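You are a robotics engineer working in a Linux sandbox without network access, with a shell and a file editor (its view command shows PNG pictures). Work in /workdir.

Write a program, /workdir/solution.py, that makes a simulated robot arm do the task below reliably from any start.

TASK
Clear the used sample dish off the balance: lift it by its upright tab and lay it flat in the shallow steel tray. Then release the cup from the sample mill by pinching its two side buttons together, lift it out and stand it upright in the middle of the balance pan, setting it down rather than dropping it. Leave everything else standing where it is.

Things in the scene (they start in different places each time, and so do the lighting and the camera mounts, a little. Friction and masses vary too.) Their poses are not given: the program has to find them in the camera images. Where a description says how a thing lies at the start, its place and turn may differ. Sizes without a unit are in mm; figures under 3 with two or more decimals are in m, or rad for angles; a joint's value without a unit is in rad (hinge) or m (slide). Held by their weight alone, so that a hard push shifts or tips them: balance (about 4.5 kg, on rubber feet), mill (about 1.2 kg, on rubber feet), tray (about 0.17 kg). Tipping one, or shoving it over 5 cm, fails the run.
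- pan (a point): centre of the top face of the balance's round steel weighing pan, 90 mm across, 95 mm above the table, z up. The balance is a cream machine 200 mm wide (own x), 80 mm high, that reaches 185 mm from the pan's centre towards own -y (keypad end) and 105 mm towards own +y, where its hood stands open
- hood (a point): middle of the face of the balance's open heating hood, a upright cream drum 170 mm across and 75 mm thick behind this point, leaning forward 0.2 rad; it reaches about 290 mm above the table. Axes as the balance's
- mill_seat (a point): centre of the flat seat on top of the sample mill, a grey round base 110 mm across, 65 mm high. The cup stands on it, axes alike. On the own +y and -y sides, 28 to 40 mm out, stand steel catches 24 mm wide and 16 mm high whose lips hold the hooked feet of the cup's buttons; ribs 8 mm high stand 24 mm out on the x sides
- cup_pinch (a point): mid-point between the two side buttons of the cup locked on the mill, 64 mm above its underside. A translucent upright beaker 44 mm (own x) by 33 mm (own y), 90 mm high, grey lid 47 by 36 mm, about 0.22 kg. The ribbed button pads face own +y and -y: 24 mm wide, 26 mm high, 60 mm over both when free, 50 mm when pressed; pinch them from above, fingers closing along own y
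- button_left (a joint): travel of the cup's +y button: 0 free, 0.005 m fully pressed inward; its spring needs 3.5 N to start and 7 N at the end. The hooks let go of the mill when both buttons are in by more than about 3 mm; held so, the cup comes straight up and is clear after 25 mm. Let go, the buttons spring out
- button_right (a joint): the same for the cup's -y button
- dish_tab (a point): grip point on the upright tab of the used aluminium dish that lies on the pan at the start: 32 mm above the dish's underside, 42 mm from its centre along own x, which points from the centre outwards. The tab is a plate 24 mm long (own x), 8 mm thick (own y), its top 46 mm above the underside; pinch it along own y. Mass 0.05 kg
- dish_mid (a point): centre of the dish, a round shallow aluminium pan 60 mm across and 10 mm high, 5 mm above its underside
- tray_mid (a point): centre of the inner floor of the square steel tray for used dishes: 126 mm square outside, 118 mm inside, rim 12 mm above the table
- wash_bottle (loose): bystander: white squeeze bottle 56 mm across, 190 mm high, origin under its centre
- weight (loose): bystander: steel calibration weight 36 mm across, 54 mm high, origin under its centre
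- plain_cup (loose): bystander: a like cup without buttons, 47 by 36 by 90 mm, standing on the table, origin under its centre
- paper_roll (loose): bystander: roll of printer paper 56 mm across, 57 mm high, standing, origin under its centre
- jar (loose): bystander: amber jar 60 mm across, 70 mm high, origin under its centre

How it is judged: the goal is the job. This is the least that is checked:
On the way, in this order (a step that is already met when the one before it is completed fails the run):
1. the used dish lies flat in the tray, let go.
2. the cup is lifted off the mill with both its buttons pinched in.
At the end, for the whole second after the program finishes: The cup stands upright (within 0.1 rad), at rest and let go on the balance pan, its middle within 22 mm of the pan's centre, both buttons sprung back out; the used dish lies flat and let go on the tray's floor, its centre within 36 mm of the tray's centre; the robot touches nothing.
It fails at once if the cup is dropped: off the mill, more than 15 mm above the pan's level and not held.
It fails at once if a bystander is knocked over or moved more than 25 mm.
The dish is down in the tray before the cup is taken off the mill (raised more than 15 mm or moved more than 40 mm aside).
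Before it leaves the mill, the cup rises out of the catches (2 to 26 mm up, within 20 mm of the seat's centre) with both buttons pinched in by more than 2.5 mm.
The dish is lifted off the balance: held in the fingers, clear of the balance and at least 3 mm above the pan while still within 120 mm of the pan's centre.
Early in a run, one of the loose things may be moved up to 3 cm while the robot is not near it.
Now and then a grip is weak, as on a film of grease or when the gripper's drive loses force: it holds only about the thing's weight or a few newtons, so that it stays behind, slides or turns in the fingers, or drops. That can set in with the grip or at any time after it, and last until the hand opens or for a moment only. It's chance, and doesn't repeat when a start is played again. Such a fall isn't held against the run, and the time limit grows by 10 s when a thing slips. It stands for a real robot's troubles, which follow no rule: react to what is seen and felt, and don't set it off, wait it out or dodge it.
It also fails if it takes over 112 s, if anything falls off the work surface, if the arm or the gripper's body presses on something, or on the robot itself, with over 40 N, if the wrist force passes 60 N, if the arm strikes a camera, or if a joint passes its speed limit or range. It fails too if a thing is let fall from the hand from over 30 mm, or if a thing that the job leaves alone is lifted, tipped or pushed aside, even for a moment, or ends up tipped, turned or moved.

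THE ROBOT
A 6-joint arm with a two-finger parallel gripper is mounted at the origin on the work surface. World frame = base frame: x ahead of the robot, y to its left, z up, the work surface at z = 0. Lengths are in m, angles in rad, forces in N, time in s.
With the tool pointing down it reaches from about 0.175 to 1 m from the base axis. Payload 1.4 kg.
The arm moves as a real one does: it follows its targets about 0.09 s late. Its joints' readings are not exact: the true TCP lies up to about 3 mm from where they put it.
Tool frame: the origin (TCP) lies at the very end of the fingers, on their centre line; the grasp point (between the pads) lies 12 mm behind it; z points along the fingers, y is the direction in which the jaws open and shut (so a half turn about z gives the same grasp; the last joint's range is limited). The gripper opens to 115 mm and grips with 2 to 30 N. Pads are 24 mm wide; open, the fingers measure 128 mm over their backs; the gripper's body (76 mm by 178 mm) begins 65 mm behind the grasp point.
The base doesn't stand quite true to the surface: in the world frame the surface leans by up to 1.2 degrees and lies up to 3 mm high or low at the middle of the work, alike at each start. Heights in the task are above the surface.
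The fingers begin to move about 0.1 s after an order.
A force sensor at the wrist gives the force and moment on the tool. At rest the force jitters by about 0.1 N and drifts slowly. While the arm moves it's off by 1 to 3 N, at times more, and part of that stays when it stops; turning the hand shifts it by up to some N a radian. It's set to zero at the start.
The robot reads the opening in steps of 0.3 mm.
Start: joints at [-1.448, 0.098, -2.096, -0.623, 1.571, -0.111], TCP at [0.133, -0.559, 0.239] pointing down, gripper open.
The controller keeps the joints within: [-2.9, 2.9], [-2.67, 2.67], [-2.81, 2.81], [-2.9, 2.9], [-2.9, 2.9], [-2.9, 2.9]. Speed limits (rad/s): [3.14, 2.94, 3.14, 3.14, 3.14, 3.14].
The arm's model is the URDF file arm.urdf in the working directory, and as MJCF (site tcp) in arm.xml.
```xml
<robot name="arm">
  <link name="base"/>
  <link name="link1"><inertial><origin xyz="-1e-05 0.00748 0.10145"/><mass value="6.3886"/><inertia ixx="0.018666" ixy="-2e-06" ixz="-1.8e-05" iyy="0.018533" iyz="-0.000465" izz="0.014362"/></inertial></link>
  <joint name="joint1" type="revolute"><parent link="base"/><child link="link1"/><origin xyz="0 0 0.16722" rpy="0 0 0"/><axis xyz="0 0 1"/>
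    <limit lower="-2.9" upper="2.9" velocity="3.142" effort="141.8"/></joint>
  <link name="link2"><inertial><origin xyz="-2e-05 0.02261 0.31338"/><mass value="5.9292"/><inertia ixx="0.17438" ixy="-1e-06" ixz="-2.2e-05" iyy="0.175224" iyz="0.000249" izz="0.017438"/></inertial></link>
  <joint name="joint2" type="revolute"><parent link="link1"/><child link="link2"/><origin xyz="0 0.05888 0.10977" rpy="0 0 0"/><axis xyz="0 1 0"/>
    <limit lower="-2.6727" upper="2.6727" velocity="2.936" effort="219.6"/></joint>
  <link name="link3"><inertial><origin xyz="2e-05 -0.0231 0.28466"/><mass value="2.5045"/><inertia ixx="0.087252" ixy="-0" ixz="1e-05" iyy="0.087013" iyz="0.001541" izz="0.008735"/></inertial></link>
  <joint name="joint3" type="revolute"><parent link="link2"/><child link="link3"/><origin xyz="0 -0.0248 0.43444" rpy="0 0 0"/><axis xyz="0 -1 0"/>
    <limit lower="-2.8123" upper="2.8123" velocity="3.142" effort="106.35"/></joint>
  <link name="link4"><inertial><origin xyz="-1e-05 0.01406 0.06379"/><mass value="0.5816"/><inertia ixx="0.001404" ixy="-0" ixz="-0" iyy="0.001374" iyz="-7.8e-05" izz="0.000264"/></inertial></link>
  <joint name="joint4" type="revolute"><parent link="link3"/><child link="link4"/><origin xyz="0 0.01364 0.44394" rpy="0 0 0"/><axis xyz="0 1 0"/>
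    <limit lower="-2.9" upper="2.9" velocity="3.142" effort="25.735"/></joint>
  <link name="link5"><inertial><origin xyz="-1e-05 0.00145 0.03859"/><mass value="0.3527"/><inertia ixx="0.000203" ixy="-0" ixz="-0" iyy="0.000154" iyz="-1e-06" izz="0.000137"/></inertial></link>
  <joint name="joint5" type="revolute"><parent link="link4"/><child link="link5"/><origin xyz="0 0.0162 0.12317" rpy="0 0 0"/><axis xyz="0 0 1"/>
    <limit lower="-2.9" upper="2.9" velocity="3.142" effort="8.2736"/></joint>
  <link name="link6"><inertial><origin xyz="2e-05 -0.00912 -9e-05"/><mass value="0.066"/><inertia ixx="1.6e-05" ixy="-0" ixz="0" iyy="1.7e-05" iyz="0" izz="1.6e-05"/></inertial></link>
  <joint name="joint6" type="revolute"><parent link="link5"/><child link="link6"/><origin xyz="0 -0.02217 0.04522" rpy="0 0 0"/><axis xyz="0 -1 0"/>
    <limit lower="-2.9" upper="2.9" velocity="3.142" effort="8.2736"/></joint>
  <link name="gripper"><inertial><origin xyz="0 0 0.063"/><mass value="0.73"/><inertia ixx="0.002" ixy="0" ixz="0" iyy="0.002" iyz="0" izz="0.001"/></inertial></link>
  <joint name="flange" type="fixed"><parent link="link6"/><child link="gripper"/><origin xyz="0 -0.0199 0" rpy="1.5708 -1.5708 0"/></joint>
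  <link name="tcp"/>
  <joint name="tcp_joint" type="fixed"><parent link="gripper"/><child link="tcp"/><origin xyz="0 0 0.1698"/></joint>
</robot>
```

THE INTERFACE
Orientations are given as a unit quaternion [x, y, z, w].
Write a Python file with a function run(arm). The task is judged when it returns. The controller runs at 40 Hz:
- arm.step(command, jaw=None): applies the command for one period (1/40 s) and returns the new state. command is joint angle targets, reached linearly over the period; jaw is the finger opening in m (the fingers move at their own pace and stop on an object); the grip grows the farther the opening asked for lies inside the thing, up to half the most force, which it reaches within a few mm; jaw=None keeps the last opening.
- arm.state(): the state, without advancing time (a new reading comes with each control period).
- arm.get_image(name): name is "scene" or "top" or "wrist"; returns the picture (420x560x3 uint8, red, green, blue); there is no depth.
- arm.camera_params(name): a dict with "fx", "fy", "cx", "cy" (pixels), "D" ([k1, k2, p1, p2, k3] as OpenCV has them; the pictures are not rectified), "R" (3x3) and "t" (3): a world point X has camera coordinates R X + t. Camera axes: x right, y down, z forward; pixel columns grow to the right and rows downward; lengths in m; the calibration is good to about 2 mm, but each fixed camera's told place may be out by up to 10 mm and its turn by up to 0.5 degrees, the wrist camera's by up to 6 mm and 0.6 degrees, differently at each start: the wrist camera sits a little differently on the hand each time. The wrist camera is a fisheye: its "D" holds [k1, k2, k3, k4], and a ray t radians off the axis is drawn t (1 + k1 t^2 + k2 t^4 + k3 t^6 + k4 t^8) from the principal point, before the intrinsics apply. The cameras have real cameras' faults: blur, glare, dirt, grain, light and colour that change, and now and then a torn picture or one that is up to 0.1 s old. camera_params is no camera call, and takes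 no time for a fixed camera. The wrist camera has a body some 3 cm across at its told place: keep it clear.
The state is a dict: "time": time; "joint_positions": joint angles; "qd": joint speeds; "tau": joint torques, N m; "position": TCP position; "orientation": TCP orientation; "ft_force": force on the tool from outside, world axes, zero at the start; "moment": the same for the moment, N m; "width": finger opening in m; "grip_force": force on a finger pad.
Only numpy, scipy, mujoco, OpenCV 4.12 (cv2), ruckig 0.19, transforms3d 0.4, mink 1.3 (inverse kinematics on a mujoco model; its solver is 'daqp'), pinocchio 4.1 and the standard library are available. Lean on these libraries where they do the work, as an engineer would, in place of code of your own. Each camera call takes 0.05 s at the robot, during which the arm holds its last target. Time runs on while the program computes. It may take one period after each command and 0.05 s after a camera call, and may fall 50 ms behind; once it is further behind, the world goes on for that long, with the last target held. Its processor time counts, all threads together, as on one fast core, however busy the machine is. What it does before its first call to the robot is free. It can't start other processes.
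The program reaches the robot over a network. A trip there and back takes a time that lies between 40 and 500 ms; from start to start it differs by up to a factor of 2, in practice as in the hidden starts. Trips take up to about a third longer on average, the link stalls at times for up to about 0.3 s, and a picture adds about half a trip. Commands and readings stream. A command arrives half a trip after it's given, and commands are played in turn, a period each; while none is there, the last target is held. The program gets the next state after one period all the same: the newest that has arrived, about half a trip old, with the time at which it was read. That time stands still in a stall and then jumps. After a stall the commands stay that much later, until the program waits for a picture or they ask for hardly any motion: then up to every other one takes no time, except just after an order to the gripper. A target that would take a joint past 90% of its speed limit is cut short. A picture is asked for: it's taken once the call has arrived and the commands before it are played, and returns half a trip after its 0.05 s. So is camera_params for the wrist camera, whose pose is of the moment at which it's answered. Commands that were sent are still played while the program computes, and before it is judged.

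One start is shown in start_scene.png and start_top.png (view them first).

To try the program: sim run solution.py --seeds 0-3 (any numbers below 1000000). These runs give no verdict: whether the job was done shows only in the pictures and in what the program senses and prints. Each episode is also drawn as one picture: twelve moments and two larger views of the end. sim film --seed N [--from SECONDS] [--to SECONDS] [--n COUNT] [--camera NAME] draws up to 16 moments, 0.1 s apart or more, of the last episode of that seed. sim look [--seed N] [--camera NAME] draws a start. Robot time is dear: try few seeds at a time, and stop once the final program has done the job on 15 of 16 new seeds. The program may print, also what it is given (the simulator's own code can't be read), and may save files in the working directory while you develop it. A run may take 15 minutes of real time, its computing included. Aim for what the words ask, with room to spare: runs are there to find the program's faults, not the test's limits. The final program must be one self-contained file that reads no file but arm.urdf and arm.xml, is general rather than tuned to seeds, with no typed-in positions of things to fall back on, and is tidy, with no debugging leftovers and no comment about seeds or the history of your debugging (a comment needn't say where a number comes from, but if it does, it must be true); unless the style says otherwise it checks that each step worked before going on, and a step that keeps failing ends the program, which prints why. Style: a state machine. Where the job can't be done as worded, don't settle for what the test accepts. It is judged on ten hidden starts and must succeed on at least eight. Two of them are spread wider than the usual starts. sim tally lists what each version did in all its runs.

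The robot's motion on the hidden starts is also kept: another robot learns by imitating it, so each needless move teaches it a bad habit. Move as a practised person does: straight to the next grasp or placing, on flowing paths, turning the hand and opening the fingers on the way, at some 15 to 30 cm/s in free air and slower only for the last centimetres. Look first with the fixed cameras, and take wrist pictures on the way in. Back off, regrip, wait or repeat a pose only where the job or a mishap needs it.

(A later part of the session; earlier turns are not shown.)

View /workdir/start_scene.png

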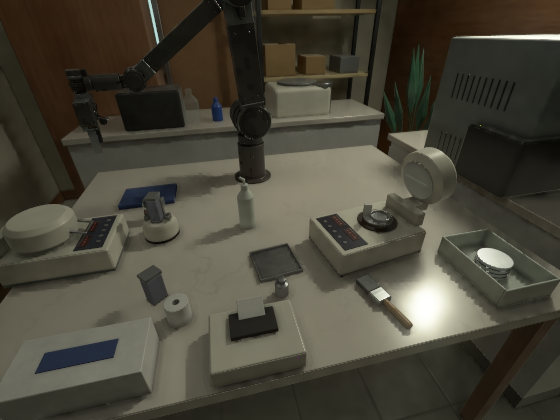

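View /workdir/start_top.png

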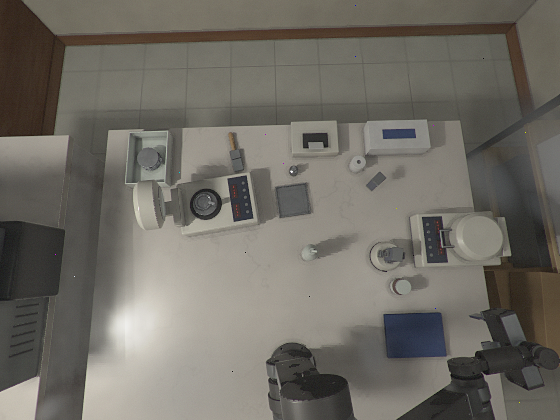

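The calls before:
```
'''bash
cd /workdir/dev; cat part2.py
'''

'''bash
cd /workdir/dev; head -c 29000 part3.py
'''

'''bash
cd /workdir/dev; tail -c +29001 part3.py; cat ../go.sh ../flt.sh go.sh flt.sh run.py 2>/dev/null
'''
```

```text
# ---------------------------------------------------------------- clearance and paths
# A hand pose is [x, y, z, yaw, lean]: the grasp point, the heading of the camera's side, and how
# far the top of the hand leans towards that side.

def hand_at(point, yaw, lean=0.0):
    return np.r_[point, yaw, lean]


def raised(hand, height):
    return hand + np.r_[0, 0, height, 0, 0]


def backed_off(hand, distance):
    """The hand pose drawn back along the fingers."""
    return hand - np.r_[distance * tool_pose(hand).R[:, 2], 0, 0]


def tool_pose(hand):
    R = Rotation.from_euler("ZY", hand[3:]).as_matrix() * [1, -1, -1]
    return Pose(hand[:3] + GRASP_DEPTH * R[:, 2], R)


def arm_heading(point):
    """The heading of the arm's plane, which passes 64 mm beside the wrist's point."""
    return np.arctan2(point[1], point[0]) - np.arcsin(0.064 / np.hypot(*point[:2]))


def reachable_yaws(yaws, point):
    """The headings, each taken round so that the last joint stays well inside its range."""
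    ahead = arm_heading(point)
    return [ahead + turn for turn in wrap(np.asarray(yaws) - ahead) if abs(turn) < 2.7]


def lattice(x, y, z, spacing):
    """Points on the faces of a box given in mm."""
    axes = [np.linspace(*span(s), 2 + int(np.ptp(span(s)) / spacing)) for s in (x, y, z)]
    points = np.stack(np.meshgrid(*axes), -1).reshape(-1, 3)
    return points[np.any((points == points.min(0)) | (points == points.max(0)), axis=1)] * MM


HAND_POINTS = np.vstack([lattice(76, 178, (-165, -77), 15),             # body
                         lattice((64, 104), (4, 44), (-169, -129), 20)])  # camera
FINGER_POINTS = lattice(24, 90, (-77, 0), 25)
DISH_POINTS = lattice((-30, 54), 60, (-20, 10), 20)     # with room for the dish to sag
CUP_POINTS = lattice(47, 60, (0, 90), 20)


@dataclass
class Obstacle:
    """A box or, with a single half-width, a cylinder; it rises along its pose's z."""
    pose: Pose
    half: tuple
    height: float

    def distance(self, points):
        own = self.pose.to_own(points)
        flat = np.abs(own[:, :2]) if len(self.half) == 2 else np.hypot(own[:, :1], own[:, 1:2])
        gaps = np.c_[flat - self.half, np.abs(own[:, 2] - self.height / 2) - self.height / 2]
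        return np.linalg.norm(np.maximum(gaps, 0), axis=1) + np.minimum(gaps.max(1), 0)


def balance_obstacles(balance):
    return [Obstacle(balance.moved([0, -0.04, 0, 0, 0, 0]), (0.1, 0.145), 0.083),     # body
            Obstacle(balance, (0.045,), PAN_HEIGHT),                                  # pan
            Obstacle(balance.moved([0, 0.1, 0, 0, 0, 0]), (0.072, 0.018), 0.125),     # hinge
            Obstacle(balance.moved([0, 0.123, 0.2, 0.2 - np.pi / 2, 0, 0]), (0.085,), 0.075)]


def closed_balance_obstacles(balance):
    return [*balance_obstacles(balance)[:1], Obstacle(balance, (0.09,), 0.16),               # hood
            Obstacle(balance.moved([0, -0.1, 0, 0, 0, 0]), (0.04, 0.035), 0.12)]             # handle


def clearance(hand, obstacles, extra=np.zeros((0, 3))):
    """Least distance, up to 6 cm, from the obstacles to the hand, the wrist and extra tool points."""
    tool = tool_pose(hand)
    points = tool.to_world(np.vstack([HAND_POINTS, extra]))
    wrist = tool.to_world([0, 0, -0.212])
    left = heading(arm_heading(wrist) + np.pi / 2)
    back = unit(np.cross(left, tool.R[:, 2]))
    spine = wrist + np.array([[0, 0], [0.06, 0], [0.12, 0], [0.168, 0], [0.168, -0.04],
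                              [0.168, -0.08]]) @ [back, left]
    centre = points.mean(axis=0, keepdims=True)
    size, least = np.linalg.norm(points - centre, axis=1).max(), 0.06
    for obstacle in obstacles:
        rough = obstacle.distance(np.vstack([centre, spine]))
        least = min(least, rough[1:].min() - 0.045)
        if rough[0] - size < least:
            least = min(least, obstacle.distance(points).min())
    return least


def roomiest(options, room, wanted):
    """Of (effort, choice) options, the least effort that keeps the wanted room, or nearly so."""
    if not options:
        raise Failure("the hand cannot be turned to that grasp")
    best, best_cost = None, np.inf
    for effort, choice in sorted(options, key=lambda option: option[0]):
        if effort >= best_cost:
            break
        cost = effort + 12 * (max(0.0, wanted - room(choice)) / wanted) ** 2
        if cost < best_cost:
            best, best_cost = choice, cost
    return best


def lengths(path):
    """Lengths of a path's legs; a turn counts as the way that the hand's rim goes."""
    return np.linalg.norm(np.diff(path, axis=0) * [1, 1, 1, 0.16, 0.25], axis=1)


def curve(corners, spacing=MM):
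    """Evenly spaced hand poses along the corners, each rounded off over at most half its legs."""
    corners = np.array(corners)
    corners = corners[np.r_[lengths(corners) > 1e-5, True]]
    legs, t = lengths(corners), np.linspace(0, 1, 80)[:, None]
    points = [corners[:1]]
    for before, corner, after, a, b in zip(corners, corners[1:], corners[2:], legs, legs[1:]):
        points.append(corner + (1 - t) ** 2 * (before - corner) * min(1, 2.5 * b / a) / 2
                      + t ** 2 * (after - corner) * min(1, 2.5 * a / b) / 2)
    points = np.vstack([*points, corners[-1:]])
    along = np.r_[0, lengths(points).cumsum()]
    even = np.linspace(0, along[-1], 3 + int(along[-1] / spacing))
    return np.column_stack([np.interp(even, along, column) for column in points.T])


def speed_limits(path, speed, crawl):
    """The speed along a path: less in its bends, and very little over its first `crawl` m."""
    along = np.r_[0, lengths(path).cumsum()]
    bend = np.linalg.norm(np.diff(path[:, :3], 2, axis=0), axis=1) / max(along[1], 1e-6) ** 2
    limit = np.minimum(speed, np.sqrt(0.7 / (np.pad(bend, 1, "edge") + 1e-6)))
    if crawl:
        limit = np.minimum(limit, 0.01 + 3 * np.maximum(0, along - crawl))
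    return np.sqrt((limit ** 2 + 2 * 0.5 * np.abs(along[:, None] - along)).min(axis=1))


def arch(leave, arrive, obstacles, extra, wanted=0.03):
    """The lowest flowing path that joins two runs of hand poses and keeps off the obstacles."""
    start, end = leave[-1], arrive[0]
    ends = np.array([leave[0], arrive[-1]])
    at_ends = np.array([clearance(hand, obstacles, extra) for hand in ends])

    def room(corners):
        path = curve(corners, 0.02)
        slack = at_ends - 0.003 + 0.12 * np.linalg.norm(path[:, None, :3] - ends[:, :3], axis=2)
        allowance = np.maximum(0, wanted - slack.min(1))
        return min(clearance(hand, obstacles, extra) + a for hand, a in zip(path, allowance))

    options = [(0.0, [*leave, *arrive])]
    for height in np.arange(max(start[2], end[2]), 0.33, 0.025):
        for share in (0.3, 0.05):
            over = [start + f * (end - start) for f in (share, 1 - share)]
            for corner in over:
                corner[2] = height
            options.append((0.1 + 8 * (height - max(start[2], end[2])) + 0.3 - share,
                            [*leave, *over, *arrive]))
    return curve(roomiest(options, room, wanted))


# ---------------------------------------------------------------- the robot

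class Robot:
    """Streams hand poses to the arm and takes its pictures."""

    def __init__(self, arm):
        model = mujoco.MjModel.from_xml_path("arm.xml")
        self.joints = mink.Configuration(model)
        self.task = mink.FrameTask("tcp", "site", position_cost=1.0, orientation_cost=0.3)
        self.limits = [mink.ConfigurationLimit(model)]
        self.arm = arm
        self.state = arm.state()
        self.joints.update(self.state["joint_positions"])
        self.hand = self.measured_hand()
        self.jaw = None
        self.wrenches = [np.r_[self.state["ft_force"], self.state["moment"]]]
        self.lenses = {name: Lens(arm.camera_params(name)) for name in ("top", "scene", "wrist")}
        self.mount = self.tool.inverse() @ self.lenses["wrist"].pose

    @property
    def tool(self):
        return Pose(np.array(self.state["position"]),
                    Rotation.from_quat(self.state["orientation"]).as_matrix())

    @property
    def width(self):
        return self.state["width"]

    def measured_hand(self):
        tool = self.tool
        return hand_at(tool.to_world([0, 0, -GRASP_DEPTH]), np.arctan2(tool.R[0, 1], -tool.R[1, 1]),
                       np.arctan2(-tool.R[2, 0], -tool.R[2, 2]))

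    def wrench(self, readings):
        """Force and moment on the tool, averaged over the last readings."""
        return np.mean(self.wrenches[-readings:], axis=0)

    def take_in(self, state):
        if state["time"] > self.state["time"]:
            self.wrenches.append(np.r_[state["ft_force"], state["moment"]])
        self.state = state

    def step(self, hand):
        goal = tool_pose(hand)
        self.task.set_target(mink.SE3.from_rotation_and_translation(mink.SO3.from_matrix(goal.R), goal.p))
        for _ in range(2):
            speed = mink.solve_ik(self.joints, [self.task], PERIOD, "daqp", 1e-8, limits=self.limits)
            self.joints.integrate_inplace(speed, PERIOD)
        self.hand = np.array(hand)
        self.take_in(self.arm.step(self.joints.q.copy(), self.jaw))

    def hold(self, seconds, until=lambda: False):
        """Stays in place for the time, or until the condition holds; tells whether it did."""
        for _ in range(round(seconds / PERIOD)):
            self.step(self.hand)
            if until():
                return True
        return False

    def follow(self, path, speed, end_speed=0.0, crawl=0.0, stop=lambda: False, jaw_on_the_way=None):
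        """Runs along the path; brakes on it, and returns False, once `stop` holds."""
        # The path is measured as longer where it is to be taken more slowly.
        along = np.r_[0, (lengths(path) * speed / speed_limits(path, speed, crawl)[1:]).cumsum()]
        timer, now, then = ruckig.Ruckig(1, PERIOD), ruckig.InputParameter(1), ruckig.OutputParameter(1)
        now.current_position, now.target_position = [0.0], [along[-1]]
        now.target_velocity = [end_speed if along[-1] > MM else 0.0]
        now.max_velocity, now.max_acceleration, now.max_jerk = [speed], [0.05 + 1.7 * speed], [10 * speed]
        stopped, result = False, ruckig.Result.Working
        while result == ruckig.Result.Working:
            result = timer.update(now, then)
            then.pass_to_input(now)
            s = then.new_position[0]
            if jaw_on_the_way is not None and s > along[-1] / 2:
                self.jaw = jaw_on_the_way
            self.step([np.interp(s, along, column) for column in path.T])
            if not stopped and stop():
                stopped = True
                now.control_interface = ruckig.ControlInterface.Velocity
                now.target_velocity, now.max_acceleration, now.max_jerk = [0.0], [1.2], [15.0]
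        return not stopped

    def move(self, corners, speed, **options):
        return self.follow(curve([self.hand, *corners]), speed, **options)

    def set_down(self, place, creep, touch_force):
        """Lowers the load to `creep` above the hand pose, then creeps on until it is felt to stand.

        Returns False if nothing was felt even well below the pose.
        """
        free = self.wrench(1)[2]

        def pressed(limit):
            return self.wrench(2)[2] - free > limit

        if self.move([raised(place, 0.02), raised(place, creep)], APPROACH, end_speed=CREEP,
                     stop=lambda: pressed(touch_force + 3)):
            while not pressed(touch_force) and self.hand[2] > place[2] - 0.009:
                self.step(raised(self.hand, -CREEP * PERIOD))
            if not pressed(touch_force) and not self.hold(0.6, lambda: pressed(touch_force)):
                return False
        # The commands run ahead of the readings: take back what was ordered past the touch.
        excess = max(0.0, self.measured_hand()[2] - self.hand[2])
        for _ in range(4):
            self.step(raised(self.hand, excess / 4))
        return True

    def close_gently(self, start, end):
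        for self.jaw in np.arange(start, end, -0.05 * PERIOD):
            self.step(self.hand)
        self.jaw = end

    def release(self, opening, free_at):
        self.jaw = opening
        if not self.hold(2.0, lambda: self.width > free_at):
            raise Failure("the fingers do not open")

    def fixed_views(self):
        images = {name: self.arm.get_image(name) for name in ("top", "scene")}
        self.take_in(self.arm.state())
        return [View(image, self.lenses[name], self.lenses[name].pose) for name, image in images.items()]

    def wrist_view(self, settle=0.2):
        self.hold(settle)
        image = self.arm.get_image("wrist")
        self.take_in(self.arm.state())
        view = View(image, self.lenses["wrist"], self.tool @ self.mount)
        view.blockers.append((hand_shape(self.width), self.tool))
        return view

    def calibrate_wrist(self):
        """Corrects the wrist camera's place on the hand by where it sees the finger pads."""
        view, pads = self.wrist_view(0), pads_shape(self.width)
        view.blockers.clear()
        shifts = np.mgrid[-6:7, -6:7, -6:7].reshape(3, -1).T * 1.5 * MM
        tool = self.tool
        guess = Pose(tool.p + shifts[view.score_shifts(pads, tool, shifts, 1).argmax()], tool.R)
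        fit = refine(pads, guess, [view], [0.004] * 3 + [0] * 3)
        if fit.score < 0.55:
            return False
        self.mount = fit.pose.inverse() @ view.camera
        return True
```

```text
# ---------------------------------------------------------------- the job

LOOKED_FOR = {      # shape, turns to try, radius that it takes up, least score
    "balance": (balance_shape(16), yaws_around(0, 0.75, 0.125), 0.11, 0.5),
    "tray": (tray_shape(14), np.arange(0, np.pi / 2, np.pi / 18), 0.075, 0.4),
    "mill": (mill_shape(12), np.arange(0, np.pi, np.pi / 5), 0.07, 0.3),
    "plain cup": (cup_shape(10, buttons=False), np.arange(0, np.pi, np.pi / 6), 0.04, 0.0),
}
DISH_BODY = Shape(100).drum((32, 32), (0, 11)).box((30, 55), 10, (0, 47))
LEVEL = Pose.upright([0, 0, 0])
LYING_CUP = [LEVEL.moved([0, 0.045, height, np.pi / 2, 0, 0]).moved([0, 0, 0, 0, 0, roll])
             for height, roll in ((0.023, np.pi / 2),               # on a plain side
                                  (0.029, 0),                       # on a button
                                  (0.029, 0.8), (0.029, -0.8))]     # on a button's edge


class Job:
    """The state machine. Each state is a method that returns the next state, or None at the end."""
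    TRIES = 5

    def __init__(self, arm):
        self.robot = Robot(arm)
        self.things = {}        # name -> pose
        self.sightings = {}     # name -> fits in the fixed cameras
        self.bottles = []       # every place where the bottle may stand
        self.fallen = set()     # names of the things that have slipped from the fingers
        self.grasp = None       # hand pose of the grasp that is under way
        self.held = None        # pose of the held thing in the tool frame
        self.hold_width = None  # finger opening while the thing is held
        self.unloaded = None    # wrist wrench just before the cup was pinched
        self.lost_at = None     # where the hand was when it lost the thing
        self.leave = []         # hand poses by which to leave the present place
        self.misses = 0         # pictures in a row that did not show what was looked for

    def run(self):
        state, entered = self.survey, Counter()
        while state:
            entered[state.__name__] += 1
            if entered[state.__name__] > self.TRIES:
                raise Failure(f"step '{state.__name__}' did not work in {self.TRIES} tries")
            print(f"{self.robot.state['time']:5.1f} s  {state.__name__}")
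            state = state()

    @staticmethod
    def mishap(reason, state):
        print(f"         {reason}")
        return state

    # ---- moving among the things

    def obstacles(self, with_cup=True):
        mill = self.things["mill"]
        found = balance_obstacles(self.things["balance"])
        found += [Obstacle(Pose.upright(place), (0.034,), 0.19) for place in self.bottles]
        found += [Obstacle(self.things["plain cup"], (0.03,), 0.09), Obstacle(mill, (0.057,), 0.081)]
        if "closed balance" in self.things:
            found += closed_balance_obstacles(self.things["closed balance"])
        return found + [Obstacle(mill, (0.034,), 0.155)] * with_cup

    def off_hood(self, hand, wanted):
        """The hand pose, shifted towards the keypad if it is too near the hood."""
        balance = self.things["balance"]
        lack = wanted - clearance(hand, balance_obstacles(balance)[-1:])
        return hand - np.r_[max(0.0, lack) * balance.R[:, 1], 0, 0]

    def travel(self, arrive, obstacles, load=None, **options):
        """Arches over to the run of hand poses, minding the fingers and the load's points."""
        points = FINGER_POINTS if load is None else np.vstack([FINGER_POINTS, self.held.to_world(load)])
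        path = arch([self.robot.hand, *self.leave], arrive, obstacles, points)
        self.leave = []
        return self.robot.follow(path, TRAVEL, **options)

    def viewpoint(self, hover):
        """The hover pose, or after a miss one beside it, out of that glare or dirt."""
        return hover + np.r_[self.misses * (0.006 * UP - 0.015 * heading(hover[3])), 0, 0]

    def seen(self, fit, least):
        self.misses = 0 if fit.score >= least else self.misses + 1
        return not self.misses

    def descend_to_grasp(self, corner):
        """Goes in to the grasp, at last along the fingers; False if the hand is blocked."""
        robot = self.robot
        free = robot.wrench(1)
        if robot.move([backed_off(self.grasp, corner), self.grasp], APPROACH,
                      stop=lambda: np.linalg.norm((robot.wrench(2) - free)[:3]) > 7):
            self.leave = [backed_off(self.grasp, corner + 0.025)]
            return True
        self.leave = [backed_off(robot.hand, 0.04)]
        return False

    def has_lost(self):
        if self.robot.width > self.hold_width - 0.004:
            return False
        self.lost_at = self.robot.measured_hand()[:3]
        return True

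    # ---- looking

    def survey(self):
        views = self.robot.fixed_views()
        if not self.robot.calibrate_wrist():
            return self.mishap("the wrist camera does not see the finger pads", self.survey)
        self.sightings = {}
        for name, (shape, yaws, _, least) in LOOKED_FOR.items():
            fits = find_on_table(shape, views, yaws, self.taken())[0]
            dbg(name, merged(fits))
            if merged(fits).score < least:
                return self.mishap(f"the {name} is not to be seen", self.survey)
            self.sightings[name], self.things[name] = fits, merged(fits).pose
        places = [fit.pose.p for fit in self.sightings["mill"]]
        yaw = best_yaw(mill_shape(5), views, places, np.arange(0, np.pi, 0.1))
        self.things["mill"] = Pose.upright(self.things["mill"].p, yaw)
        places = [fit.pose.p + PAN_HEIGHT * UP for fit in self.sightings["balance"]]
        yaw = best_yaw(dish_shape(2.5), views, places, np.arange(0, 2 * np.pi, 0.1))
        self.things["dish"] = Pose.upright(np.mean(places, axis=0), yaw)
        self.bottles = self.find_bottle(views)
        fit = merged(find_on_table(closed_balance_shape(20), views, yaws_around(np.pi, 0.1, 0.1),
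                                   [(self.things["balance"].p, 0.32)], half=(0.25, 0.75), count=2)[0])
        dbg('closed', fit)
        if fit.score > 0.4:
            self.things["closed balance"] = fit.pose
        dbg('mill0', Fit(self.things['mill'], 0)); dbg('dish0', Fit(self.things['dish'], 0))
        return self.reach_dish

    def taken(self):
        """Discs, as the top camera has them, in which nothing else can stand."""
        discs = [(fits[0].pose.p, LOOKED_FOR[name][2]) for name, fits in self.sightings.items()]
        if "balance" in self.sightings:
            discs += [(self.sightings["balance"][0].pose.to_world([0, y, 0]), 0.11) for y in (-0.1, 0.12)]
        return discs

    def find_bottle(self, views):
        """The white bottle is faint, so every place that fits nearly best is kept."""
        apart = np.mean([scene.pose.p - top.pose.p for top, scene in self.sightings.values()], axis=0)
        views[1].camera = Pose(views[1].camera.p - apart, views[1].camera.R)
        for view, fit, shift in zip(views, self.sightings["mill"], (0, apart)):
            view.blockers.append((mill_shape(12), Pose.upright(fit.pose.p - shift, self.things["mill"].yaw)))
        found = [merged(fits) for fits in find_on_table(
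            bottle_shape(6), views, [0.0], self.taken(), disagreement=0.009, count=6, tile=0.17)]
        for f in found[:2]: dbg('bottle', f)
        return [fit.pose.p + apart / 2 for fit in found if fit.score > found[0].score - 0.07]

    def look_around(self):
        """Follows the things that may have been shifted since the survey."""
        views = self.robot.fixed_views()
        offset = self.things["balance"].p - merged(self.sightings["balance"]).pose.p
        for name in ("tray", "mill", "plain cup"):
            before, yaw = self.sightings[name], self.things[name].yaw
            now, = find_on_table(LOOKED_FOR[name][0], views, yaws_around(yaw, 0.3, 0.15),
                                 centre=before[0].pose.p, half=0.042, count=1)
            dbg('re ' + name, merged(now))
            if merged(now).score > 0.75 * merged(before).score:
                self.sightings[name] = now
            self.things[name] = Pose.upright(merged(self.sightings[name]).pose.p + offset, yaw)
        places = self.find_bottle(views)
        places += [old for old in self.bottles
                   if min(np.linalg.norm(old - new) for new in places) > 0.045]
        self.bottles = [place + offset for place in places]

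    def find_balance(self, view):
        balance = self.things["balance"]
        fit = find_near(balance_shape(5), view, balance.p, 0.045, yaws_around(balance.yaw, 0.2, 0.05),
                        step=0.003, count=2)
        dbg('w balance', fit, view, balance_shape(5))
        return fit

    def find_dropped(self, name, view, centre, half):
        """Looks for the dish or the cup on the table, the balance and the mill."""
        balance, mill = self.things["balance"], self.things["mill"]

        def on_balance(places):
            return np.all(np.abs(balance.to_own(places)[..., :2] - [0, -0.04]) < [0.1, 0.145], axis=-1)

        def near(pose, radius):
            return lambda places: np.linalg.norm((places - pose.p)[..., :2], axis=-1) < radius

        wide = [((balance.p[2] + self.things["tray"].p[2]) / 2, lambda places: ~on_balance(places)),
                (balance.p[2] + 0.082, on_balance), (balance.p[2] + PAN_HEIGHT, near(balance, 0.04))]
        seat = [(mill.p[2] + SEAT_HEIGHT + lift, near(mill, 0.02)) for lift in (0, 0.012)]
        if name == "dish":
            shape_of, rests, blue = partial(dish_shape, shade=EITHER), [(LEVEL, wide)], 0.0
        else:
            shape_of, blue = partial(cup_shape, shade=EITHER), 0.4
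            rests = [(LEVEL, wide + seat)] + [(rest, wide) for rest in LYING_CUP]
        fit = find_fallen(shape_of, rests, view, centre, half, [(self.things["plain cup"].p, 0.025)], blue)
        dbg('fallen ' + name, fit, view, shape_of(2.5)); dbg('tilt', fit.pose.R[2])
        return fit

    def search_below(self, name):
        """Rises over the place where the thing was lost and looks for it; after a miss, further
        back along the way that it was carried, and wider."""
        robot = self.robot
        self.fallen.add(name)
        way_back = self.grasp[:3] - self.lost_at
        back = min((0.04, 0.22, -0.12, 0.04, 0.35)[self.misses], np.linalg.norm(way_back))
        centre = self.lost_at + back * unit(way_back)
        point = np.r_[centre[:2], 0.24] - (0.05 + 0.01 * self.misses) * heading(robot.hand[3])
        yaw = arm_heading(point) + np.clip(robot.hand[3] - arm_heading(point), -2.6, 2.6)
        robot.jaw = CUP_OPENING
        self.travel([self.off_hood(hand_at(point, yaw), 0.04)], self.obstacles())
        fit = self.find_dropped(name, robot.wrist_view(), centre, 0.16)
        self.things[name] = fit.pose
        return self.seen(fit, 0.43)

    # ---- the dish

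    def tab_grasp(self):
        """The grasp on the tab, leaning over the dish as far as it takes to keep off the hood."""
        dish, obstacles = self.things["dish"], self.obstacles()
        point = dish.to_world(TAB_GRIP)
        options = [(2 * lean + 3 * (side < 0), hand_at(point, yaw, side * lean))
                   for side, turn in ((1, np.pi), (-1, 0))
                   for yaw in reachable_yaws([dish.yaw + turn], point)
                   for lean in (0.12, 0.18, 0.24, 0.3, 0.36)]
        return roomiest(options, lambda hand: min(
            clearance(h, obstacles) for h in (hand, backed_off(hand, 0.03))), 0.022)

    def reach_dish(self):
        robot, planned = self.robot, self.tab_grasp()
        hover = self.off_hood(self.viewpoint(backed_off(raised(planned, 0.015), 0.055)), 0.05)
        level = raised(hover, max(0.0, robot.hand[2] - hover[2]))
        robot.jaw = TAB_OPENING
        self.travel([level, hover], self.obstacles())
        view = robot.wrist_view()
        if "dish" in self.fallen:
            fit = self.find_dropped("dish", view, self.things["dish"].p, 0.025)
        else:
            fit = self.find_balance(view)
            if fit.score >= 0.5:
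                self.things["balance"] = fit.pose
                fit = find_near(dish_shape(2.5), view, fit.pose.p + PAN_HEIGHT * UP, 0.024,
                                np.arange(0, 2 * np.pi, 0.08), depth=0.0005)
                dbg('w dish', fit, view, dish_shape(2.5))
        if not self.seen(fit, 0.4):
            return self.mishap("the dish is not to be seen from close by", self.reach_dish)
        self.things["dish"] = fit.pose
        self.grasp = self.tab_grasp()
        dbg('grasp', self.grasp, clearance(self.grasp, self.obstacles()))
        if abs(self.grasp[3] - planned[3]) > 0.5:
            return self.mishap("the tab points another way than it seemed", self.reach_dish)
        return self.grip_dish

    def grip_dish(self):
        robot = self.robot
        if not self.descend_to_grasp(0.042):
            return self.mishap("the hand met something on the way to the tab", self.reach_dish)
        robot.jaw, self.hold_width = 0.0, TAB_THICKNESS
        if "dish" not in self.fallen:
            robot.hold(PERIOD)
            self.look_around()
        robot.hold(1.5, lambda: robot.width < 0.011)
        if not robot.hold(0.15, lambda: robot.state["grip_force"] > 3) or robot.width > 0.011 or self.has_lost():
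            robot.release(TAB_OPENING, 0.015)
            return self.mishap("the fingers have no firm hold of the tab", self.reach_dish)
        self.held = robot.tool.inverse() @ self.things["dish"]
        return self.carry_dish

    def hand_over_tray(self, yaw):
        """The hand pose that lays the dish in the tray, its tab well clear of the rim."""
        dish = tool_pose(hand_at(np.zeros(3), yaw, self.grasp[4])) @ self.held
        target = self.things["tray"].p + TRAY_FLOOR * UP - 0.01 * heading(dish.yaw)
        return hand_at(target - dish.p, yaw, self.grasp[4])

    def tray_place(self, effort_per_rad):
        """How to turn the hand over the tray: little, but clear of what stands around it."""
        now, obstacles = self.robot.hand[3], self.obstacles()
        options = [(effort_per_rad * abs(yaw - now) + 0.2 * abs(wrap(yaw - self.things["mill"].yaw, np.pi)),
                    self.hand_over_tray(yaw))
                   for yaw in reachable_yaws(now + np.arange(0, 2 * np.pi, 0.13), self.things["tray"].p)]
        place = roomiest(options, lambda hand: min(
            clearance(raised(hand, h), obstacles) for h in (0, 0.04)), 0.035)
        dbg('place', place, clearance(place, obstacles))
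        return place

    def carry_dish(self):
        hover = self.viewpoint(raised(self.tray_place(0.6), 0.06))
        arrive = [hover] if self.misses else [raised(hover, 0.05), hover]
        if not self.travel(arrive, self.obstacles(), DISH_POINTS, stop=self.has_lost):
            return self.mishap("the dish slipped from the fingers", self.search_dish)
        return self.lay_dish

    def lay_dish(self):
        robot, tray = self.robot, self.things["tray"]
        view = robot.wrist_view()
        if self.has_lost():
            return self.mishap("the dish slipped from the fingers", self.search_dish)
        dish = find_in_hand(dish_shape(2.5, EITHER), view, robot.tool @ self.held, TAB_GRIP,
                            np.arange(-1.3, 0.1, 0.05), np.arange(0, 0.018, 0.002))
        dbg('held', dish, view, dish_shape(2.5, EITHER)); dbg('heldrel', (robot.tool @ self.held).to_own(dish.pose.p), dish.pose.tilt)
        view.blockers.append((DISH_BODY, dish.pose))
        fit = find_near(tray_shape(4), view, tray.p, 0.045, yaws_around(tray.yaw, 0.3, 0.05), step=0.003)
        dbg('w tray', fit, view, tray_shape(4))
        if not self.seen(fit, 0.35):
            return self.mishap("the tray is not to be seen from close by", self.carry_dish)
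        self.things["tray"] = fit.pose
        place = self.hand_over_tray(robot.hand[3])
        planned = tool_pose(place) @ self.held
        if dish.pose.tilt > 0.15:
            print("         the dish has turned in the fingers")
            self.roll_flat(planned, dish.pose)
        else:
            slid = (robot.tool @ self.held).p[2] - dish.pose.p[2]
            if not robot.set_down(raised(place, max(0.0, slid)), 0.002, 1.2):
                print("         the tray's floor was not felt")
            dbg('touch', robot.hand[2] - place[2])
        self.things["dish"] = planned
        robot.jaw = TAB_OPENING
        return self.check_dish

    def roll_flat(self, flat, hanging):
        """Stands a sagging dish on its far rim, eases the grip and lets it down about that rim."""
        robot = self.robot
        grip, rim = hanging.to_own(robot.measured_hand()[:3]), np.array([-0.028, 0.0, 0.0])
        path = np.array([hand_at(flat.moved([*rim, 0, -tilt, 0]).to_world(grip - rim), *robot.hand[3:])
                         for tilt in np.linspace(hanging.tilt, 0, 20)])
        robot.move([raised(path[0], 0.015), path[0]], APPROACH)
        robot.jaw = TAB_THICKNESS - 0.08 * MM      # about 3 N
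        robot.follow(path, 0.05)

    def lies_in_tray(self, dish):
        centre, tab_end = self.things["tray"].to_own(dish.to_world([[0, 0, 0], [0.054, 0, 0]]))
        return (np.hypot(*centre[:2]) < 0.028 and abs(centre[2] - TRAY_FLOOR) < 0.008
                and np.abs(tab_end[:2]).max() < 0.059 and dish.tilt < 0.1)

    def check_dish(self):
        robot, dish = self.robot, self.things["dish"]
        fit = find_near(dish_shape(2.5, EITHER), robot.wrist_view(0.4), dish.p, 0.016,
                        yaws_around(dish.yaw, 0.2, 0.1), depth=0.002)
        dbg('laid', fit); dbg('laidrel', self.things['tray'].to_own(fit.pose.p))
        self.leave = [raised(robot.hand, 0.08)]
        if fit.score < 0.35 or not self.lies_in_tray(fit.pose):
            self.lost_at = dish.p
            return self.mishap("the dish is not seen to lie in the tray", self.search_dish)
        return self.reach_cup

    def search_dish(self):
        if not self.search_below("dish"):
            return self.mishap("no dish is to be seen right side up", self.search_dish)
        return self.reach_cup if self.lies_in_tray(self.things["dish"]) else self.reach_dish

    # ---- the cup

    def cup_grasp(self):
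        """A pinch on the buttons from above or, for a cup that lies, a grasp across it."""
        if "cup" not in self.fallen:
            self.things["cup"] = self.things["mill"].moved([0, 0, SEAT_HEIGHT, 0, 0, 0])
        cup, obstacles, now = self.things["cup"], self.obstacles(with_cup=False), self.robot.hand[3]
        point = cup.to_world(CUP_GRIP)
        if cup.tilt < 0.7:
            point += 0.5 * MM * heading(arm_heading(point))     # the arm strays inwards as it rises
            at_pan = self.things["balance"].yaw - np.pi / 2
            options = [(0.5 * abs(yaw - now) + 0.3 * abs(wrap(yaw - at_pan, np.pi)) + 150 * lift,
                        hand_at(point + lift * UP, yaw))
                       for yaw in reachable_yaws([cup.yaw, cup.yaw + np.pi], point)
                       for lift in (0, 0.003, 0.006)]
        else:
            to_lid = np.arctan2(cup.R[1, 2], cup.R[0, 2])
            options = [(3 * (side > 0) - lean, hand_at(point + 0.004 * UP, yaw, side * lean))
                       for side, turn in ((-1, np.pi), (1, 0))
                       for yaw in reachable_yaws([to_lid + turn], point)
                       for lean in (0.0, 0.15, 0.3, 0.45)]
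        return roomiest(options, lambda hand: min(
            clearance(h, obstacles) for h in (hand, backed_off(hand, 0.07))), 0.015)

    def reach_cup(self):
        robot, planned = self.robot, self.cup_grasp()
        hover = self.off_hood(self.viewpoint(backed_off(planned, 0.07)), 0.03)
        self.travel([hover], self.obstacles(), jaw_on_the_way=CUP_OPENING)
        view = robot.wrist_view()
        if "cup" in self.fallen:
            name, fit = "cup", self.find_dropped("cup", view, self.things["cup"].to_world([0, 0, 0.045]), 0.036)
        else:
            rough = find_near(mill_shape(5), view, self.things["mill"].p, 0.042,
                              np.arange(0, np.pi, 0.12), step=0.003).pose
            name, fit = "mill", find_near(mill_shape(2.5), view, rough.p, 0.003,
                                          yaws_around(rough.yaw, 0.06, 0.03), step=0.001)
            dbg('w mill', fit, view, mill_shape(2.5))
        if not self.seen(fit, 0.33):
            return self.mishap("the cup is not to be seen from close by", self.reach_cup)
        self.things[name] = fit.pose
        self.grasp = self.cup_grasp()
        dbg('grasp', self.grasp, clearance(self.grasp, self.obstacles(False)))
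        if abs(self.grasp[3] - planned[3]) > 0.5 or np.linalg.norm((self.grasp - planned)[:2]) > 0.025:
            return self.mishap("the cup stands otherwise than it seemed", self.reach_cup)
        if clearance(self.grasp, self.obstacles(with_cup=False)) < -0.005:
            raise Failure("there is no room for the hand around the cup")
        if not self.descend_to_grasp(0.052):
            return self.mishap("the hand met something on the way to the buttons", self.reach_cup)
        return self.pinch_cup

    def pinch_cup(self):
        robot, cup = self.robot, self.things["cup"]
        # The fingers stop short of the cup's wall, so that they can never lift it unpinched.
        robot.close_gently(0.066, 0.042 if cup.tilt < 0.7 else 0.037)
        self.unloaded = robot.wrench(3)     # the readings lag: these are from before the touch
        robot.hold(1.5, lambda: robot.width < 0.062)
        if not robot.hold(0.6, lambda: robot.width < 0.051 and robot.state["grip_force"] > 10):
            return self.mishap("the buttons are not pressed in", self.loosen_cup)
        self.hold_width = robot.width
        # The pads have centred the cup and turned a pair of its faces towards themselves.
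        seen = robot.tool.inverse() @ cup
        axis, across = unit(seen.R[:, 2] * [1, 0, 1]), np.array([0.0, 1.0, 0.0])
        self.held = Pose(seen.p * [1, 0, 1], np.column_stack([np.cross(across, axis), across, axis]))
        if robot.width < 0.046:
            self.held = self.held.moved([0, 0, 0, 0, 0, np.pi / 2])
        return self.carry_cup

    def loosen_cup(self):
        """Lets go of the cup where it stands, to pinch it anew."""
        self.robot.release(CUP_OPENING, 0.064)
        self.robot.move([self.grasp], APPROACH)
        self.leave = [backed_off(self.grasp, 0.077)]
        return self.pinch_cup

    def is_hooked(self):
        """Whether the cup pulls the mill up with it."""
        return (self.robot.wrench(2) - self.unloaded)[2] < -7

    def free_hook(self):
        """Puts the cup back on its seat, a little away from the hook that holds on."""
        robot = self.robot
        side = np.sign((robot.wrench(2) - self.unloaded)[3:] @ robot.tool.R[:, 0])
        aside = self.grasp - np.r_[side * 1.2 * MM * robot.tool.R[:, 1], 0, 0]
        robot.move([raised(self.grasp, 0.002), raised(aside, 0.001)], 0.03)
        robot.hold(1.0, lambda: not self.is_hooked())
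        self.grasp, self.leave = aside, [backed_off(aside, 0.077)]
        return self.carry_cup

    def hand_over_pan(self, yaw):
        """The hand pose that stands the cup upright in the middle of the pan."""
        axis = self.held.R[:, 2]
        lean = np.arctan2(-axis[0], -axis[2])
        cup = tool_pose(hand_at(np.zeros(3), yaw, lean)) @ self.held
        return hand_at(self.things["balance"].p + PAN_HEIGHT * UP - cup.p, yaw, lean)

    def carry_cup(self):
        robot, balance = self.robot, self.things["balance"]
        hood = balance_obstacles(balance)[-1:]
        places = [self.hand_over_pan(yaw)
                  for yaw in reachable_yaws(robot.hand[3] + np.arange(0, 2 * np.pi, 0.1), balance.p)]
        # A hand that leans far must lean away from the base, or the wrist would come down too low.
        options = [(0.5 * abs(hand[3] - robot.hand[3]), hand) for hand in places if abs(hand[4]) < 0.4
                   or np.sign(hand[4]) * np.cos(hand[3] - arm_heading(balance.p)) > 0.75]
        place = roomiest(options, lambda hand: clearance(raised(hand, 0.04), hood), 0.035)
        dbg('place', place, clearance(place, hood))
        # The hooks have 2 mm to spare and the arm strays by more when it speeds up: start slowly.
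        if self.travel([raised(place, 0.04)], self.obstacles(with_cup=False), CUP_POINTS,
                       crawl=0.006, stop=lambda: self.has_lost() or self.is_hooked()):
            return self.set_cup
        if self.has_lost():
            return self.mishap("the cup slipped from the fingers", self.search_cup)
        if robot.hand[2] > self.grasp[2] + 0.035:
            return self.mishap("the cup was snagged on the way", self.carry_cup)
        if robot.width > self.hold_width + 0.002:
            return self.mishap("the grip has let the buttons out", self.loosen_cup)
        return self.mishap("a hook holds on to the mill", self.free_hook)

    def set_cup(self):
        robot = self.robot
        view = robot.wrist_view()
        if self.has_lost():
            return self.mishap("the cup slipped from the fingers", self.search_cup)
        shape, expected = cup_shape(2.5, EITHER, False), robot.tool @ self.held
        cup = find_in_hand(shape, view, expected, CUP_GRIP, [0.0], np.arange(0, 0.028, 0.002))
        dbg('held', cup, view, shape); dbg('heldrel', expected.to_own(cup.pose.p), cup.pose.tilt)
        slid = expected.p[2] - cup.pose.p[2]
        if cup.score > 0.4 and slid > 0.0035:
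            print("         the cup has slid down in the fingers")
            self.held = robot.tool.inverse() @ Pose(expected.p - slid * UP, expected.R)
        view.blockers.append((shape, cup.pose))
        fit = self.find_balance(view)
        if fit.score > 0.6:
            self.things["balance"] = fit.pose
        place = self.hand_over_pan(robot.hand[3])
        if not robot.set_down(place, 0.005, 1.5):
            print("         the pan was not felt")
        dbg('touch', robot.hand[2] - place[2])
        self.things["cup"] = tool_pose(robot.hand) @ self.held
        robot.release(CUP_OPENING, 0.062)
        robot.move([backed_off(robot.hand, 0.06), self.off_hood(backed_off(robot.hand, 0.075), 0.04)], 0.2)
        return self.check_cup

    def stands_on_pan(self, cup):
        place = self.things["balance"].to_own(cup.p)
        return np.hypot(*place[:2]) < 0.014 and abs(place[2] - PAN_HEIGHT) < 0.01 and cup.tilt < 0.08

    def check_cup(self):
        cup = self.things["cup"]
        view = self.robot.wrist_view()
        fit = find_near(cup_shape(2.5, EITHER), view, cup.p, 0.02, yaws_around(cup.yaw, 0.2, 0.1), depth=0.002)
        dbg('stood', fit, view, cup_shape(2.5, EITHER)); dbg('rel', self.things['balance'].to_own(fit.pose.p))
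        if fit.score > 0.35 and self.stands_on_pan(fit.pose):
            return None
        self.lost_at = cup.p
        return self.mishap("the cup is not seen to stand on the pan", self.search_cup)

    def search_cup(self):
        if not self.search_below("cup"):
            return self.mishap("the cup is not to be seen", self.search_cup)
        cup = self.things["cup"]
        if np.linalg.norm(self.things["mill"].to_own(cup.p) - SEAT_HEIGHT * UP) < 0.007 and cup.tilt < 0.08:
            self.fallen.discard("cup")
        return None if self.stands_on_pan(cup) else self.reach_cup


def dbg(*a):
    pass


def run(arm):
    try:
        Job(arm).run()
        print("Done: the dish lies in the tray and the cup stands on the pan.")
    except Failure as failure:
        print(f"Stopped: {failure}.")
```

```text
cd /workdir; sim run ${2:-dev/run.py} --seeds $1 > dev/last.log; cat dev/last.log >> dev/all.log
python - <<'P'
import re,os
t=open('/workdir/dev/last.log').read()
for blk in re.split(r'(?m)^(?=seed \d+:)',t):
    m=re.match(r'seed (\d+):.*?(/workdir/data/r\d+.pkl)',blk,re.S)
    if m: os.rename(m[2],f'/workdir/data/run{m[1]}.pkl')
print(t)
P
grep -v "  re \|bottle \[\|mill0\|dish0\|^ *\(balance\|tray\|mill\|plain cup\|closed\) \[\|\.pkl"
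import sys,pickle,time,numpy as np,traceback
sys.path.insert(0,'/workdir')
import solution as S
np.set_printoptions(precision=4,suppress=True,linewidth=170)
class Rec:
    def __init__(s,a): s.a=a; s.log=[]; s.pics=[]; s.fits=[]; s.par={}
    hook=staticmethod(lambda j:j)
    def state(s): return s.a.state()
    def step(s,q,jaw=None):
        jaw=s.hook(jaw); r=s.a.step(q,jaw); s.log.append((q,jaw,r)); return r
    def camera_params(s,n): s.par[n]=s.a.camera_params(n); return s.par[n]
    def get_image(s,n): im=s.a.get_image(n); s.pics.append((n,im,s.a.state())); return im
def run(arm,hook=None):
    r=Rec(arm)
    if hook: r.hook=hook
    def dbg(n,*a):
        if isinstance(a[0],S.Fit):
            f=a[0]; print('      ',n,(f.pose.p*1e3).round(1),'yaw %.3f sc %.2f'%(f.pose.yaw,f.score))
            if len(a)>1:
                v=a[1]; r.fits.append(dict(n=n,pic=len(r.pics)-1,pose=(f.pose.p,f.pose.R),cam=(v.camera.p,v.camera.R),im=v.image,sh=a[2].rows,solids=a[2].solids,bl=[(b.solids,p.p,p.R) for b,p in v.blockers],K=v.K,score=f.score))
        else: print('      ',n,*[np.round(x,4) for x in a])
    S.dbg=dbg
    try: S.run(r)
    except Exception: print(traceback.format_exc())
    finally:
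        fn='/workdir/data/r%d.pkl'%time.time_ns(); pickle.dump(dict(log=r.log,pics=r.pics,fits=r.fits,par=r.par),open(fn,'wb')); print(fn)
```

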